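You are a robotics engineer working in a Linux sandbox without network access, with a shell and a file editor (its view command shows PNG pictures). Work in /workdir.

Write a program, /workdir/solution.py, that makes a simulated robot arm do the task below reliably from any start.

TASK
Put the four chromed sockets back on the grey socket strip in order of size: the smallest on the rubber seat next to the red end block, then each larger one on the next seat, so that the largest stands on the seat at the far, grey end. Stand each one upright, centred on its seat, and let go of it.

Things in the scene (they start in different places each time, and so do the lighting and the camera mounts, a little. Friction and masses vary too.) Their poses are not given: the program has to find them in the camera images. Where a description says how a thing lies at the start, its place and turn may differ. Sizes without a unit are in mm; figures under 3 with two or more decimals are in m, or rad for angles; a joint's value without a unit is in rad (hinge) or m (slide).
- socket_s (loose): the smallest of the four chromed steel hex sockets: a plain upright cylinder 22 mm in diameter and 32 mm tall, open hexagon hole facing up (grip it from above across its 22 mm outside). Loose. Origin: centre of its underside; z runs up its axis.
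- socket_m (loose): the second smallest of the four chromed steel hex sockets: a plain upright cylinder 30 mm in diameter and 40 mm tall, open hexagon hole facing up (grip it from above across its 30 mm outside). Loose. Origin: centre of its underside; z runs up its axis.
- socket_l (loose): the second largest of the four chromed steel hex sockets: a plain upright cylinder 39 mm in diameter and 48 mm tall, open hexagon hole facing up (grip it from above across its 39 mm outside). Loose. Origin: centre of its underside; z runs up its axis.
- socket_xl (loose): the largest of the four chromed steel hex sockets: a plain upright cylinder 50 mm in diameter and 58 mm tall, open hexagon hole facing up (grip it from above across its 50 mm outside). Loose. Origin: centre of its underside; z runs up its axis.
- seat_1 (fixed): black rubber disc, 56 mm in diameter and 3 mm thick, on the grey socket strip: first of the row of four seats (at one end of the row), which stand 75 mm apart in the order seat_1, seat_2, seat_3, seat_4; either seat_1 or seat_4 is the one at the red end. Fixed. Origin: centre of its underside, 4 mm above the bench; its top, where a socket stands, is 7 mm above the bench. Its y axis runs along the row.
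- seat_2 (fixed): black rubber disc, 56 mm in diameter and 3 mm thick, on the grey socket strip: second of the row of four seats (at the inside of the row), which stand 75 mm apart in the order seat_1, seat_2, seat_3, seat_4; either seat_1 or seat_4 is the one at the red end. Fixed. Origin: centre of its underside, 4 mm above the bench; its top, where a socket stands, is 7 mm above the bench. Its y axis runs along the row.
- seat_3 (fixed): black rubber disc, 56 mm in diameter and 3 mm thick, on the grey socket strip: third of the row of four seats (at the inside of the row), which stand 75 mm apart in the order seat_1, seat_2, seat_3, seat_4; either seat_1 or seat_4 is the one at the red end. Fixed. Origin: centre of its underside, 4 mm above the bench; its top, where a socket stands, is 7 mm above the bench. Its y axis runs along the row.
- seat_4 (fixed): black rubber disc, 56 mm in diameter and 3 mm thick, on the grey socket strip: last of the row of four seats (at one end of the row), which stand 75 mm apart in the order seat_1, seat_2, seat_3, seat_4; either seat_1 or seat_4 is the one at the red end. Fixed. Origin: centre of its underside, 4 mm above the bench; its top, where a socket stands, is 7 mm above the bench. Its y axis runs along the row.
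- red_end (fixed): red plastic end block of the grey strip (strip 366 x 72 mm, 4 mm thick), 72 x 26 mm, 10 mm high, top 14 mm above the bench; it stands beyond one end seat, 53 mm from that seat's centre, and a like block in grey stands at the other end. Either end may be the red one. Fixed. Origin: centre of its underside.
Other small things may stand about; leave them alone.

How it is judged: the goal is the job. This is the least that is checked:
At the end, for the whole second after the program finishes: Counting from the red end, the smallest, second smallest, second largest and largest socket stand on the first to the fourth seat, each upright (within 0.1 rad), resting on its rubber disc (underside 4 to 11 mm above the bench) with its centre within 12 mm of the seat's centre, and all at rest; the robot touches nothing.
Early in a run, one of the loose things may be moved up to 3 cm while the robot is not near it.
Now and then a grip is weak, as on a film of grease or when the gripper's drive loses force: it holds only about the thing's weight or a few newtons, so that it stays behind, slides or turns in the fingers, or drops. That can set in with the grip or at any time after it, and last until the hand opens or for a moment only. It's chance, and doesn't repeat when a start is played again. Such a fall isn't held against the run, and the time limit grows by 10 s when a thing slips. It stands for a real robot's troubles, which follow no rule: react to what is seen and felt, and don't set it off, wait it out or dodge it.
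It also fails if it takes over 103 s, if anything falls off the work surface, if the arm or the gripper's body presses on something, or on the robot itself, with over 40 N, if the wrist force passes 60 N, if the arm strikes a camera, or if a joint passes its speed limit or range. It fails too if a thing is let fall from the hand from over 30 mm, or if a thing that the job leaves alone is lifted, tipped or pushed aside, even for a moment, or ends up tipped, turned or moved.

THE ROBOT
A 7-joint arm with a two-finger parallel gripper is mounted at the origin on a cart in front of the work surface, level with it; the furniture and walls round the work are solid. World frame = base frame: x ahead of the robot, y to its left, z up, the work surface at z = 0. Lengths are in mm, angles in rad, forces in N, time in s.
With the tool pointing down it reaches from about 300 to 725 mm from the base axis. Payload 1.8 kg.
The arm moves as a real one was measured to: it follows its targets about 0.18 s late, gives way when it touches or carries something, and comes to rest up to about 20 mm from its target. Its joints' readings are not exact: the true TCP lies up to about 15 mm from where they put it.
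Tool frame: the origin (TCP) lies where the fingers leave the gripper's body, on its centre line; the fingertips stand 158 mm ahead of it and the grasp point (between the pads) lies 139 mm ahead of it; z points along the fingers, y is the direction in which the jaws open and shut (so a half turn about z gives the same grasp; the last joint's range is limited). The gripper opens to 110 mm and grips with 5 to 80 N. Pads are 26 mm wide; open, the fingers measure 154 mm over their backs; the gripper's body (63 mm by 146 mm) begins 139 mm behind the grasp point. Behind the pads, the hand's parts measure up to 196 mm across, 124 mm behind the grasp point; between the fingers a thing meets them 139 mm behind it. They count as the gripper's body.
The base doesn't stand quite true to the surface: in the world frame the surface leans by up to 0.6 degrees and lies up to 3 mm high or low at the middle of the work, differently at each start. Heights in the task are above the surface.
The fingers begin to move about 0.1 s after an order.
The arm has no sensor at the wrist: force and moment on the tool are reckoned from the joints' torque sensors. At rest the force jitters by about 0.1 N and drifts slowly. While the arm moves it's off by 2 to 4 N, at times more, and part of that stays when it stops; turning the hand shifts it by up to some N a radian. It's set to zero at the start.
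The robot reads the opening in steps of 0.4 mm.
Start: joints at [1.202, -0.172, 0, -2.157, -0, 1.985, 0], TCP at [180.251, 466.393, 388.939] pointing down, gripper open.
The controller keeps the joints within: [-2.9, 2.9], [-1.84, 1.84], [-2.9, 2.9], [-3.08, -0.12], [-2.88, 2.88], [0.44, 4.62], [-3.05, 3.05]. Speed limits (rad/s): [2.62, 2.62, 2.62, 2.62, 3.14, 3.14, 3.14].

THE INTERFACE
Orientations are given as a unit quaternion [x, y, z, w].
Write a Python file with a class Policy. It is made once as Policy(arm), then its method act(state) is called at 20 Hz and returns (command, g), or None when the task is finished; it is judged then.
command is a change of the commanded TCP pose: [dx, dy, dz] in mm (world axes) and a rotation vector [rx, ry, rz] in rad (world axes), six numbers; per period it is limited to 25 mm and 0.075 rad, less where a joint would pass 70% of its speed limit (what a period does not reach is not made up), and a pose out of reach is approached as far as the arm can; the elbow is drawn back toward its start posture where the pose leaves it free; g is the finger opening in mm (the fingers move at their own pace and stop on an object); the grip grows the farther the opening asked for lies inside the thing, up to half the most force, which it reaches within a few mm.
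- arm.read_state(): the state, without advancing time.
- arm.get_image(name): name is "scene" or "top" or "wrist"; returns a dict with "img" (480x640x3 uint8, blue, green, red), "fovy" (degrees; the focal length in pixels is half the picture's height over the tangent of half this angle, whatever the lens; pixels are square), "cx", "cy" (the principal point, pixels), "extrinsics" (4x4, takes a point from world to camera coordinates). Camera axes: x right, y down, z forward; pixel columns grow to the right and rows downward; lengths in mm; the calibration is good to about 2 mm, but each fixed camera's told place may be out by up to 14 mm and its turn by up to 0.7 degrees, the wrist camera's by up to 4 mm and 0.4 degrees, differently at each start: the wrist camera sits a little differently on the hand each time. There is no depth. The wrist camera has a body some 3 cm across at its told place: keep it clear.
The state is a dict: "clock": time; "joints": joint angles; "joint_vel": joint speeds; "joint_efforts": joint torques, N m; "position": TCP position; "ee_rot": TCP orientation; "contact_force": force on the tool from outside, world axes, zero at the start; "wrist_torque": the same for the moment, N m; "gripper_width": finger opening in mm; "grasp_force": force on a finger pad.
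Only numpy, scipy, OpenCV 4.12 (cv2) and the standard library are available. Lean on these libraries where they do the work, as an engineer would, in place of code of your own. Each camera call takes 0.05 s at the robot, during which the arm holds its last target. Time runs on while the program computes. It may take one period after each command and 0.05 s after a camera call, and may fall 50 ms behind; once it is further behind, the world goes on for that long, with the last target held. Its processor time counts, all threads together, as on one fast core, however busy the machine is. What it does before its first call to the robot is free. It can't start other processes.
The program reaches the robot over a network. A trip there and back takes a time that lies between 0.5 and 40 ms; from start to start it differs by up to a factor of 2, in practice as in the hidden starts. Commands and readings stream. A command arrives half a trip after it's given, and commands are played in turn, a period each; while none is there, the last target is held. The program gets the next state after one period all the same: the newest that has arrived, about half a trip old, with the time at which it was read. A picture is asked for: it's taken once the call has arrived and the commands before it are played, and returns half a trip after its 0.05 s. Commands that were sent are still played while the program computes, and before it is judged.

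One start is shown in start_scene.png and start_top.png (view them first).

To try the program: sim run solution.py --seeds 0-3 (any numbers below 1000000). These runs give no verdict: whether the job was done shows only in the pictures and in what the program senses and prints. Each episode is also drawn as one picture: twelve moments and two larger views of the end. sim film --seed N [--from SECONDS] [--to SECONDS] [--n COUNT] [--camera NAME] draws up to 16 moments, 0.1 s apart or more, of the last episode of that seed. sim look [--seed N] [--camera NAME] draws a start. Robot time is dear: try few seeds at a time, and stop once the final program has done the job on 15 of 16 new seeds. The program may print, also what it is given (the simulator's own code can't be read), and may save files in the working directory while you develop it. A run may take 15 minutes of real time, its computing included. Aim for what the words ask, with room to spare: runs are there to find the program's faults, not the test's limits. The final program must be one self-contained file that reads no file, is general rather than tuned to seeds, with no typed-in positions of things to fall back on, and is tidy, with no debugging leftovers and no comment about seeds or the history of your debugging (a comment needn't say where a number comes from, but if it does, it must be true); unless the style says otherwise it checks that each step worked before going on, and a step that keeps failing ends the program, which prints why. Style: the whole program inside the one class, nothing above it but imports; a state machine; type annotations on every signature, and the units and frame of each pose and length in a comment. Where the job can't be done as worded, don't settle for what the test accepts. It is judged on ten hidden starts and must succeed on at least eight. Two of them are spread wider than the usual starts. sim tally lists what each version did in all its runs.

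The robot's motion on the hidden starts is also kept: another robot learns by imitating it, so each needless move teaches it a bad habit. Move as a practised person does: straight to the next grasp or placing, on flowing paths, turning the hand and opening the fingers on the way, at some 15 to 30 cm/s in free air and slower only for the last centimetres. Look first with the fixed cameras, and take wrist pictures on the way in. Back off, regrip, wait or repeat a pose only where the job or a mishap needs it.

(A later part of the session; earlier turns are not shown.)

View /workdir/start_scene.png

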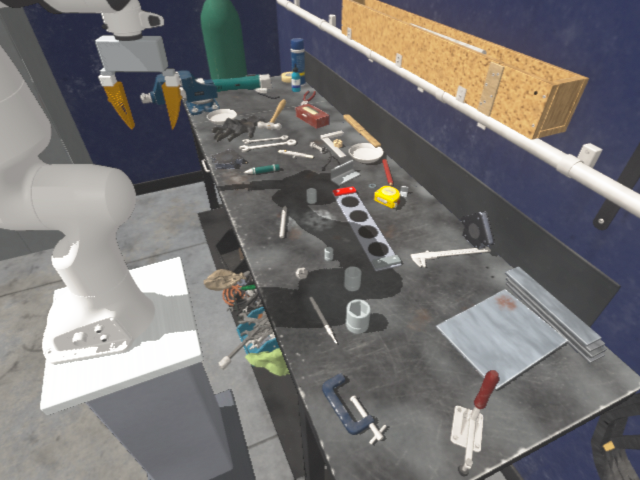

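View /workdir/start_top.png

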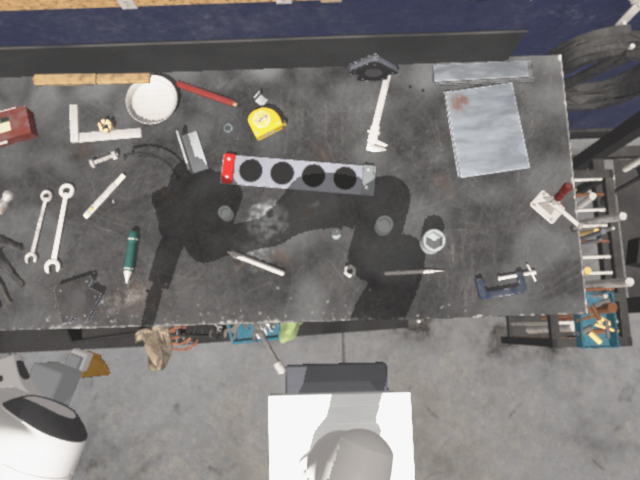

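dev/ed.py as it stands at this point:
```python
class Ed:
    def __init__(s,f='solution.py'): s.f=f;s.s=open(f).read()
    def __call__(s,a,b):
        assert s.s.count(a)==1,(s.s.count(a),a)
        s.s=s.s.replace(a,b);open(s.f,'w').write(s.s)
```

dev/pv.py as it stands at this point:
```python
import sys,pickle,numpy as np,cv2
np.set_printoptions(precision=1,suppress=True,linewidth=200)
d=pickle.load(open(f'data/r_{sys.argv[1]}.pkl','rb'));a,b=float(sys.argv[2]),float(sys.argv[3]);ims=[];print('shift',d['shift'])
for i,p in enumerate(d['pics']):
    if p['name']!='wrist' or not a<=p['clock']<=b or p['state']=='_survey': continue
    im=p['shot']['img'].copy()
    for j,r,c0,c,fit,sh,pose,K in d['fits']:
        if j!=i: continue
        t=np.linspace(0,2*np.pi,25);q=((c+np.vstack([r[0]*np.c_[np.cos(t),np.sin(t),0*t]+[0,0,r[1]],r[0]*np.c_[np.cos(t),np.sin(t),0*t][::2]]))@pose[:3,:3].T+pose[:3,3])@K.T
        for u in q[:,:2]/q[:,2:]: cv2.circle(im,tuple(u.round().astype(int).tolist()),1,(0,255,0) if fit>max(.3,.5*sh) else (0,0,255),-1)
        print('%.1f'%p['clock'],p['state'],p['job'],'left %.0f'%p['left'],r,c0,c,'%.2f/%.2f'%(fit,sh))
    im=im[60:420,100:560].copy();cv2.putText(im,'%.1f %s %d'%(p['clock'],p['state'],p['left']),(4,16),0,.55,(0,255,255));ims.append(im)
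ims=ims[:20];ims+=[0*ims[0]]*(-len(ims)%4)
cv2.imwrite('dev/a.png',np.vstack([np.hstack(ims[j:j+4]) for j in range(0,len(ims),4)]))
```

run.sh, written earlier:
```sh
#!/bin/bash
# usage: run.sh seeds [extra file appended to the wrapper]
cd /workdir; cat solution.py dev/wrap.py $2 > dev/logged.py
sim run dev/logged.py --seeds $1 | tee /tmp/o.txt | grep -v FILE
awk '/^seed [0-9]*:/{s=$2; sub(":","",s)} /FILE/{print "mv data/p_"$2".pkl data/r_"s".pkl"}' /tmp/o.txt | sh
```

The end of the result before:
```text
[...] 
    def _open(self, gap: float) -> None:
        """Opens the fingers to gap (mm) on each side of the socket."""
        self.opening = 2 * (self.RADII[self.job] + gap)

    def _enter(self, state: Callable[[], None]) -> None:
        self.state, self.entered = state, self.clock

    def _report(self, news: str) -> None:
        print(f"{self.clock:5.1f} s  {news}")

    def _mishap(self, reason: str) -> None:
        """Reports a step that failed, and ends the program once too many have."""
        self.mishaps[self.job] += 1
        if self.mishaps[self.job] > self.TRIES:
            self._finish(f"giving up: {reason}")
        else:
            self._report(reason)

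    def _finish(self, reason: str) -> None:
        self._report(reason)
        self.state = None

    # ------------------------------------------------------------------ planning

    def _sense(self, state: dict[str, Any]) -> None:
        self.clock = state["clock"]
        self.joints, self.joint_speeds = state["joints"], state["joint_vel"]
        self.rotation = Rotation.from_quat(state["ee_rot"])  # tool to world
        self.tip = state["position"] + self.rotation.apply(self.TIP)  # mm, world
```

```bash
cd /workdir && export OMP_NUM_THREADS=1; python - <<'E'
import sys;sys.path.insert(0,'dev')
from ed import Ed
r=Ed()
r("reaches += 30 * ~np.array(self.sighted)[others]  # it may have been moved since the survey","reaches += 30 * ~np.array(self.seated)[others]  # a loose one may have been moved since it was seen")
r("self.heading: Optional[float] = None  # of the job's open end if it lies (rad, world)","self.heading: Optional[float] = None  # of that socket's open end, if it lies (rad, world)")
r("# whether the job stands on its open end","# whether it stands on its open end")
r('''        self.dropped = False  # whether a socket has fallen, so that any may have been upset
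''','')
r('''        self.unchecked: Optional[int] = None  # socket let go of but not yet inspected
''','')
r('''        self.mishaps = [0] * 4
        self.seated = [False] * 4
''','')
r('''        self.lookouts: list[tuple[float, float]] = []  # those this search has still to try
''','''        self.lookouts: list[tuple[float, float]] = []  # those this search has still to try
        self.unchecked: Optional[int] = None  # socket let go of but not yet inspected
        self.dropped = False  # whether a socket has fallen, so that any may have been upset
        self.seated = [False] * 4
        self.mishaps = [0] * 4
''')
E
sim run solution.py --seeds 200-203
```

```text
seed 200: ran (27.56 s, 0.33 s of it while the program computed)
  peaks (forces smoothed over 0.04 s; joint_speed as a share of its limit): {'wrist_N': 9.38, 'joint_speed': 0.31}
  printed:
      8.2 s  socket_s stands 2.1 mm from its seat's centre
     14.8 s  socket_m stands 2.4 mm from its seat's centre
     19.9 s  socket_l stands 4.7 mm from its seat's centre
     25.5 s  socket_xl stands 3.1 mm from its seat's centre
     26.2 s  all four sockets stand on their seats
seed 201: ran (28.89 s, 0.34 s of it while the program computed)
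  peaks (forces smoothed over 0.04 s; joint_speed as a share of its limit): {'wrist_N': 6.61, 'joint_speed': 0.34}
  printed:
      7.1 s  socket_s stands 0.1 mm from its seat's centre
     14.3 s  socket_m stands 2.6 mm from its seat's centre
     21.1 s  socket_l stands 1.7 mm from its seat's centre
     26.9 s  socket_xl stands 0.5 mm from its seat's centre
     27.6 s  all four sockets stand on their seats
seed 202: ran (35.38 s, 0.31 s of it while the program computed)
  peaks (forces smoothed over 0.04 s; joint_speed as a share of its limit): {'wrist_N': 9.62, 'joint_speed': 0.27}
  printed:
      3.1 s  socket_s is not where it was expected
     11.3 s  socket_s stands 2.6 mm from its seat's centre
     16.3 s  socket_m stands 2.2 mm from its seat's centre
     19.7 s  socket_l slipped out of the fingers
     25.4 s  socket_l stands 2.4 mm from its seat's centre
     33.4 s  socket_xl stands 3.9 mm from its seat's centre
     34.0 s  all four sockets stand on their seats
seed 203: ran (23.18 s, 0.32 s of it while the program computed)
  peaks (forces smoothed over 0.04 s; joint_speed as a share of its limit): {'wrist_N': 8.47, 'joint_speed': 0.45}
  printed:
      6.4 s  socket_s stands 2.1 mm from its seat's centre
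     11.5 s  socket_m stands 1.9 mm from its seat's centre
     16.0 s  socket_l stands 1.6 mm from its seat's centre
     21.2 s  socket_xl stands 2.4 mm from its seat's centre
     21.9 s  all four sockets stand on their seats
seed 200 drawn, picture: /workdir/pics/film_46_200.png
seed 201 drawn, picture: /workdir/pics/film_46_201.png
seed 202 drawn, picture: /workdir/pics/film_46_202.png
seed 203 drawn, picture: /workdir/pics/film_46_203.png
4 run
```

View /workdir/pics/film_46_202.png

```bash
cd /workdir && sim film --seed 202 --from 1.8 --to 6.3 --n 16 --camera wrist
```

View /workdir/pics/part_4_202.png

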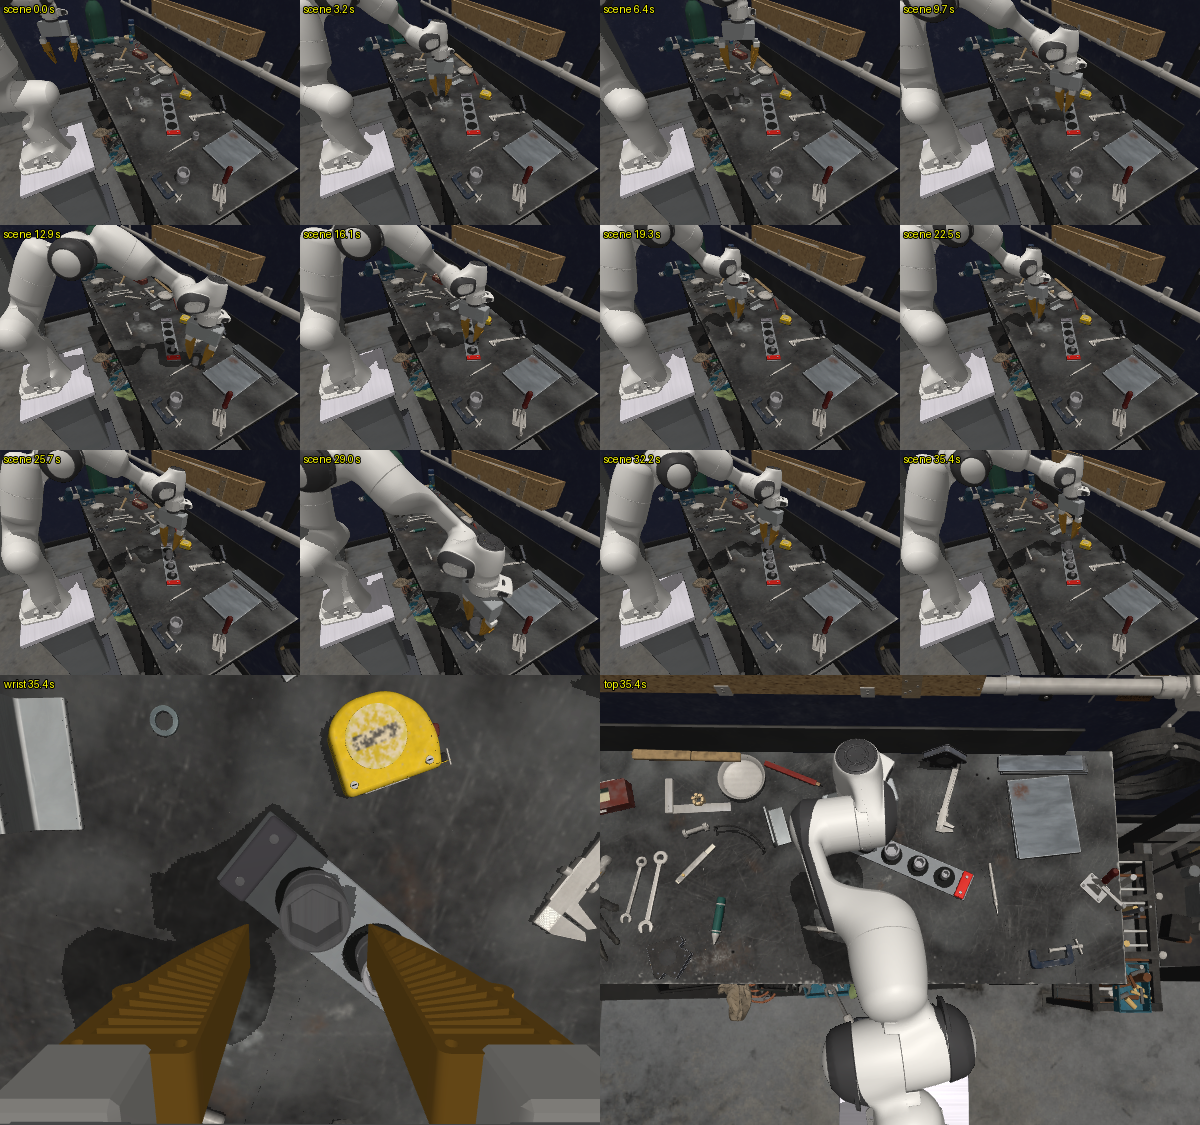

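```text
picture: /workdir/pics/part_4_202.png
```

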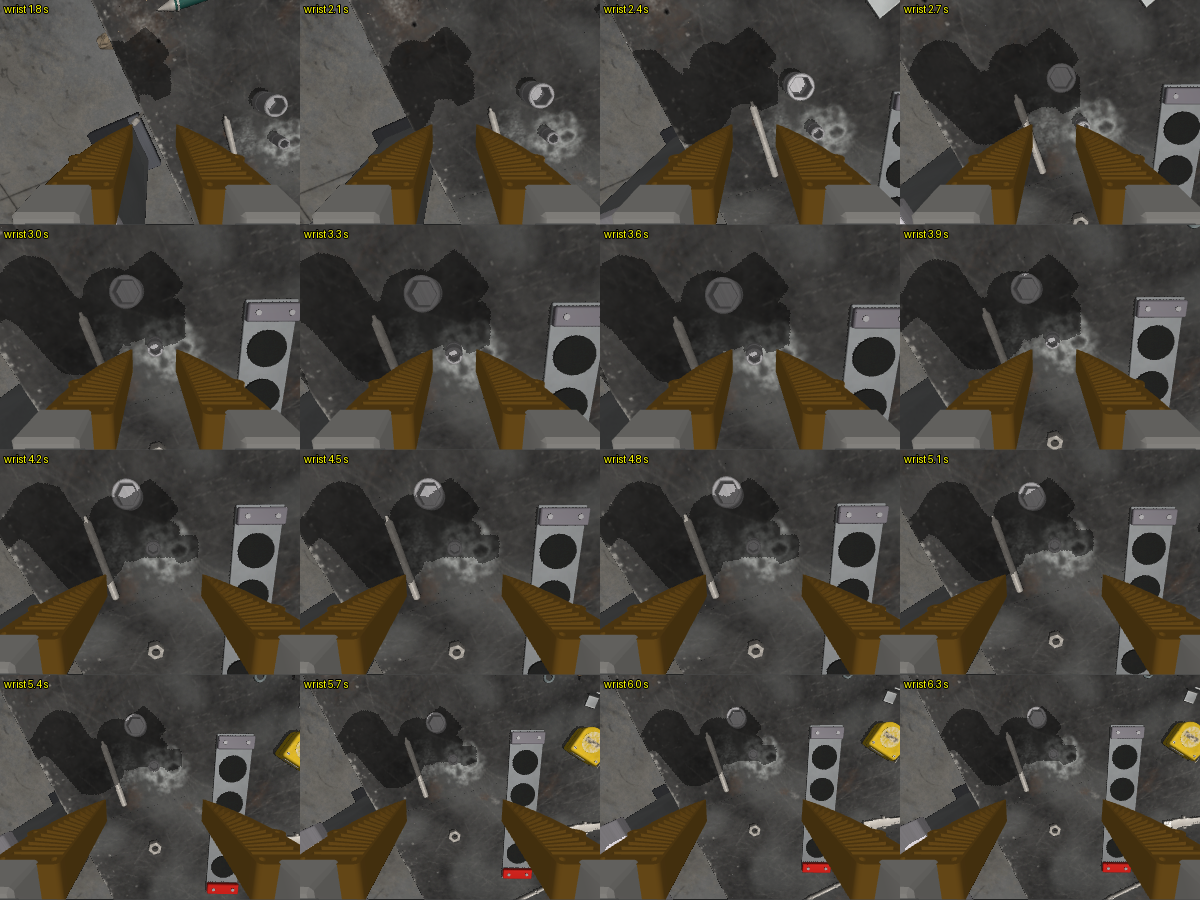

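```bash
cd /workdir && export OMP_NUM_THREADS=1; cat > dev/short.py <<'E'

_Logged=Policy
class Policy(_Logged):
    def act(s,st):
        if s.seated[0] and s.unchecked is None: s._dump();return None
        return super().act(st)
E
dev/run.sh 202 dev/short.py; python dev/pv.py 202 0 9; python - <<'E'
import pickle
d=pickle.load(open('/workdir/data/r_202.pkl','rb'))
for p in d['pics']:
    for k,o,l in p.get('sup',[]): print('%.1f'%p['clock'],p['state'],k,o and '%d %.2f %.2f'%o,['%.2f'%x for x in l[-3:]],p['match'])
E
```

View /workdir/dev/a.png

```text
seed 202: ran (17.64 s, 0.33 s of it while the program computed)
  peaks (forces smoothed over 0.04 s; joint_speed as a share of its limit): {'wrist_N': 2.1, 'joint_speed': 0.2}
  printed:
      3.1 s  socket_s is not where it was expected
      7.8 s  socket_s is not where it was expected
     10.0 s  socket_s is not where it was expected
     12.1 s  socket_s is not where it was expected
     14.1 s  socket_s is not where it was expected
     16.2 s  giving up: socket_s is not where it was expected
seed 202 drawn, picture: /workdir/pics/film_47_202.png
1 run
shift [-1.3  1.   2.9]
2.2 _reach 0 left 150 (11.0, 32.0, None) [540.7 167.4   7. ] [540.2 167.4   6.8] 0.68/1.00
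2.2 _reach 0 left 150 (19.5, 48.0, None) [538.9 249.9   7. ] [538.6 249.5   6.9] 0.86/1.00
2.8 _reach 0 left 46 (11.0, 32.0, None) [517.  162.7   4.6] [517.1 162.5   4.7] 0.42/1.00
2.8 _reach 0 left 46 (11.0, 32.0, None) [516.8 164.4   4.6] [516.8 165.2   4.6] 0.41/1.00
2.8 _reach 0 left 46 (19.5, 48.0, None) [537.9 247.8   4.8] [537.5 247.7   4.9] 0.79/1.00
3.0 _reach 0 left 33 (11.0, 32.0, None) [538.3 161.6   4.5] [538.4 161.3   4.5] 0.49/1.00
3.0 _reach 0 left 33 (11.0, 32.0, None) [517.8 162.6   4.5] [517.6 161.4   4.6] 0.51/1.00
3.0 _reach 0 left 33 (19.5, 48.0, None) [537.5 247.3   4.8] [537.4 247.5   5.3] 0.92/1.00
3.1 _reach 0 left 27 (11.0, 32.0, None) [538.3 163.6   4.3] [538.3 162.9   4.3] 0.43/1.00
3.1 _reach 0 left 27 (11.0, 32.0, None) [520.6 168.4   4.3] [520.4 168.    4.4] 0.38/0.92
3.1 _reach 0 left 27 (19.5, 48.0, None) [536.9 247.8   5.1] [537.1 247.7   5.4] 0.96/1.00
4.5 _search 0 left -0 (11.0, 32.0, None) [537.5 159.6   4.8] [538.3 160.3   4.5] 0.51/1.00
4.5 _search 0 left -0 (11.0, 32.0, None) [543.5 129.6   4.8] [544.6 130.6   5.2] 0.38/1.00
6.3 _search 0 left -0 (11.0, 32.0, None) [541.3 159.4   4. ] [541.2 159.1   3.8] 0.59/1.00
6.9 _reach 0 left 148 (11.0, 32.0, None) [528.7 145.4   3.8] [529.6 145.6   3.9] 0.70/1.00
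6.9 _reach 0 left 148 (11.0, 32.0, None) [519.2 157.6   3.8] [519.1 158.2   3.9] 0.52/1.00
6.9 _reach 0 left 148 (19.5, 48.0, None) [539.7 242.8   5. ] [539.9 243.    5.2] 0.88/1.00
7.4 _reach 0 left 53 (11.0, 32.0, None) [537.4 158.7   4.3] [536.4 159.8   4.2] 0.48/1.00
7.4 _reach 0 left 53 (11.0, 32.0, None) [517.4 160.9   4.3] [517.9 160.7   4.2] 0.48/1.00
7.4 _reach 0 left 53 (19.5, 48.0, None) [537.7 246.3   5.6] [538.1 245.9   5.7] 0.96/1.00
7.6 _reach 0 left 33 (11.0, 32.0, None) [536.5 159.    4.6] [536.2 159.1   4.7] 0.40/1.00
7.6 _reach 0 left 33 (19.5, 48.0, None) [537.4 247.2   6. ] [537.7 247.    6. ] 0.95/1.00
7.8 _reach 0 left 29 (11.0, 32.0, None) [531.5 155.    4.3] [531.  155.8   4.3] 0.49/1.00
7.8 _reach 0 left 29 (11.0, 32.0, None) [545.5 134.7   4.3] [545.8 134.    4.3] 0.30/1.00
7.8 _reach 0 left 29 (19.5, 48.0, None) [537.2 247.5   5.8] [537.3 247.5   5.5] 0.97/1.00
2.2 _reach 0 1 0.30 1.29 ['0.12', '0.21', '0.30'] [ 1.90617085 -2.81257921  7.0239464 ]
2.2 _reach 2 1 0.59 2.04 ['0.07', '0.24', '0.59'] [ 1.90617085 -2.81257921  7.0239464 ]
2.8 _reach 0 None ['0.11', '0.15', '0.15'] [ 0.97634695 -5.05298976  3.95088953]
2.8 _reach 2 1 0.57 1.93 ['0.09', '0.11', '0.57'] [ 0.97634695 -5.05298976  3.95088953]
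3.0 _reach 0 None ['0.11', '0.15', '0.22'] [ 0.48796404 -4.66103706  4.76585921]
3.0 _reach 2 1 0.70 2.31 ['0.09', '0.61', '0.70'] [ 0.48796404 -4.66103706  4.76585921]
3.1 _reach 0 None ['0.14', '0.14', '0.20'] [ 0.50715846 -4.85184226  4.4312478 ]
3.1 _reach 2 1 0.67 2.29 ['0.09', '0.09', '0.67'] [ 0.50715846 -4.85184226  4.4312478 ]
4.5 _search 0 None ['0.14', '0.20', '0.23'] [ 0.57088987 -5.43772415  5.24726224]
6.3 _search 0 1 0.41 1.41 ['0.27', '0.30', '0.41'] [  2.97456082 -10.13455128   3.9785218 ]
6.9 _reach 0 None ['0.12', '0.16', '0.19'] [ 2.53562297 -9.33313867  3.97277887]
6.9 _reach 2 1 0.71 2.30 ['0.12', '0.70', '0.71'] [ 2.53562297 -9.33313867  3.97277887]
7.4 _reach 0 None ['0.14', '0.17', '0.21'] [ 0.92151496 -6.28108665  4.68225111]
7.4 _reach 2 1 0.59 2.13 ['0.11', '0.13', '0.59'] [ 0.92151496 -6.28108665  4.68225111]
7.6 _reach 0 None ['0.10', '0.10', '0.15'] [ 0.75519655 -5.22487173  4.97317329]
7.6 _reach 2 1 0.67 2.30 ['0.08', '0.08', '0.67'] [ 0.75519655 -5.22487173  4.97317329]
7.8 _reach 0 None ['0.09', '0.14', '0.17'] [ 0.81476023 -5.22695595  4.47809154]
7.8 _reach 2 1 0.70 2.37 ['0.07', '0.10', '0.70'] [ 0.81476023 -5.22695595  4.47809154]
9.1 _search 0 1 0.34 1.24 ['0.20', '0.20', '0.34'] [ 0.61766621 -5.67824807  4.77224816]
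9.6 _reach 0 None ['0.12', '0.15', '0.26'] [ 0.55921962 -5.92986751  3.44014033]
9.6 _reach 2 1 0.64 2.24 ['0.10', '0.44', '0.64'] [ 0.55921962 -5.92986751  3.44014033]
9.9 _reach 0 None ['0.11', '0.12', '0.19'] [ 0.67245477 -5.17167913  4.28271163]
9.9 _reach 2 1 0.62 2.19 ['0.09', '0.37', '0.62'] [ 0.67245477 -5.17167913  4.28271163]
10.0 _reach 0 None ['0.11', '0.14', '0.23'] [ 0.21850957 -4.91654058  4.06743955]
10.0 _reach 2 1 0.63 2.23 ['0.12', '0.50', '0.63'] [ 0.21850957 -4.91654058  4.06743955]
11.2 _search 0 1 0.34 1.35 ['0.16', '0.17', '0.34'] [ 0.82717729 -5.84253874  3.7242793 ]
11.6 _reach 0 None ['0.12', '0.14', '0.17'] [ 0.71234672 -5.79507451  3.5986829 ]
11.6 _reach 2 1 0.62 2.21 ['0.09', '0.60', '0.62'] [ 0.71234672 -5.79507451  3.5986829 ]
11.9 _reach 0 None ['0.10', '0.13', '0.17'] [ 0.71330094 -5.19246754  4.10542231]
11.9 _reach 2 1 0.57 2.12 ['0.09', '0.39', '0.57'] [ 0.71330094 -5.19246754  4.10542231]
12.1 _reach 0 None ['0.11', '0.14', '0.22'] [ 0.12320749 -5.19146966  3.51772272]
12.1 _reach 2 1 0.70 2.36 ['0.10', '0.15', '0.70'] [ 0.12320749 -5.19146966  3.51772272]
13.3 _search 0 1 0.32 1.25 ['0.16', '0.19', '0.32'] [ 0.56622904 -6.0497727   3.36951605]
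13.7 _reach 0 None ['0.11', '0.17', '0.18'] [ 0.78162224 -5.77063079  3.47645708]
13.7 _reach 2 1 0.66 2.29 ['0.09', '0.47', '0.66'] [ 0.78162224 -5.77063079  3.47645708]
14.0 _reach 0 None ['0.10', '0.13', '0.17'] [ 0.77780944 -5.28019507  4.15799622]
14.0 _reach 2 1 0.60 2.18 ['0.08', '0.09', '0.60'] [ 0.77780944 -5.28019507  4.15799622]
14.1 _reach 0 None ['0.11', '0.12', '0.19'] [ 0.26898282 -4.87870225  3.94315066]
14.1 _reach 2 1 0.59 2.16 ['0.08', '0.12', '0.59'] [ 0.26898282 -4.87870225  3.94315066]
15.4 _search 0 1 0.35 1.33 ['0.19', '0.19', '0.35'] [ 0.61945914 -5.82937277  3.96789128]
15.8 _reach 0 None ['0.12', '0.15', '0.18'] [ 0.55450732 -5.58459386  4.43810811]
15.8 _reach 2 1 0.64 2.22 ['0.09', '0.44', '0.64'] [ 0.55450732 -5.58459386  4.43810811]
16.1 _reach 0 None ['0.09', '0.10', '0.20'] [ 0.48280697 -5.10633903  5.03433956]
16.1 _reach 2 1 0.60 2.07 ['0.08', '0.38', '0.60'] [ 0.48280697 -5.10633903  5.03433956]
16.2 _reach 0 None ['0.11', '0.11', '0.24'] [ 0.28355189 -4.95762288  3.91135305]
16.2 _reach 2 1 0.65 2.29 ['0.10', '0.31', '0.65'] [ 0.28355189 -4.95762288  3.91135305]
```

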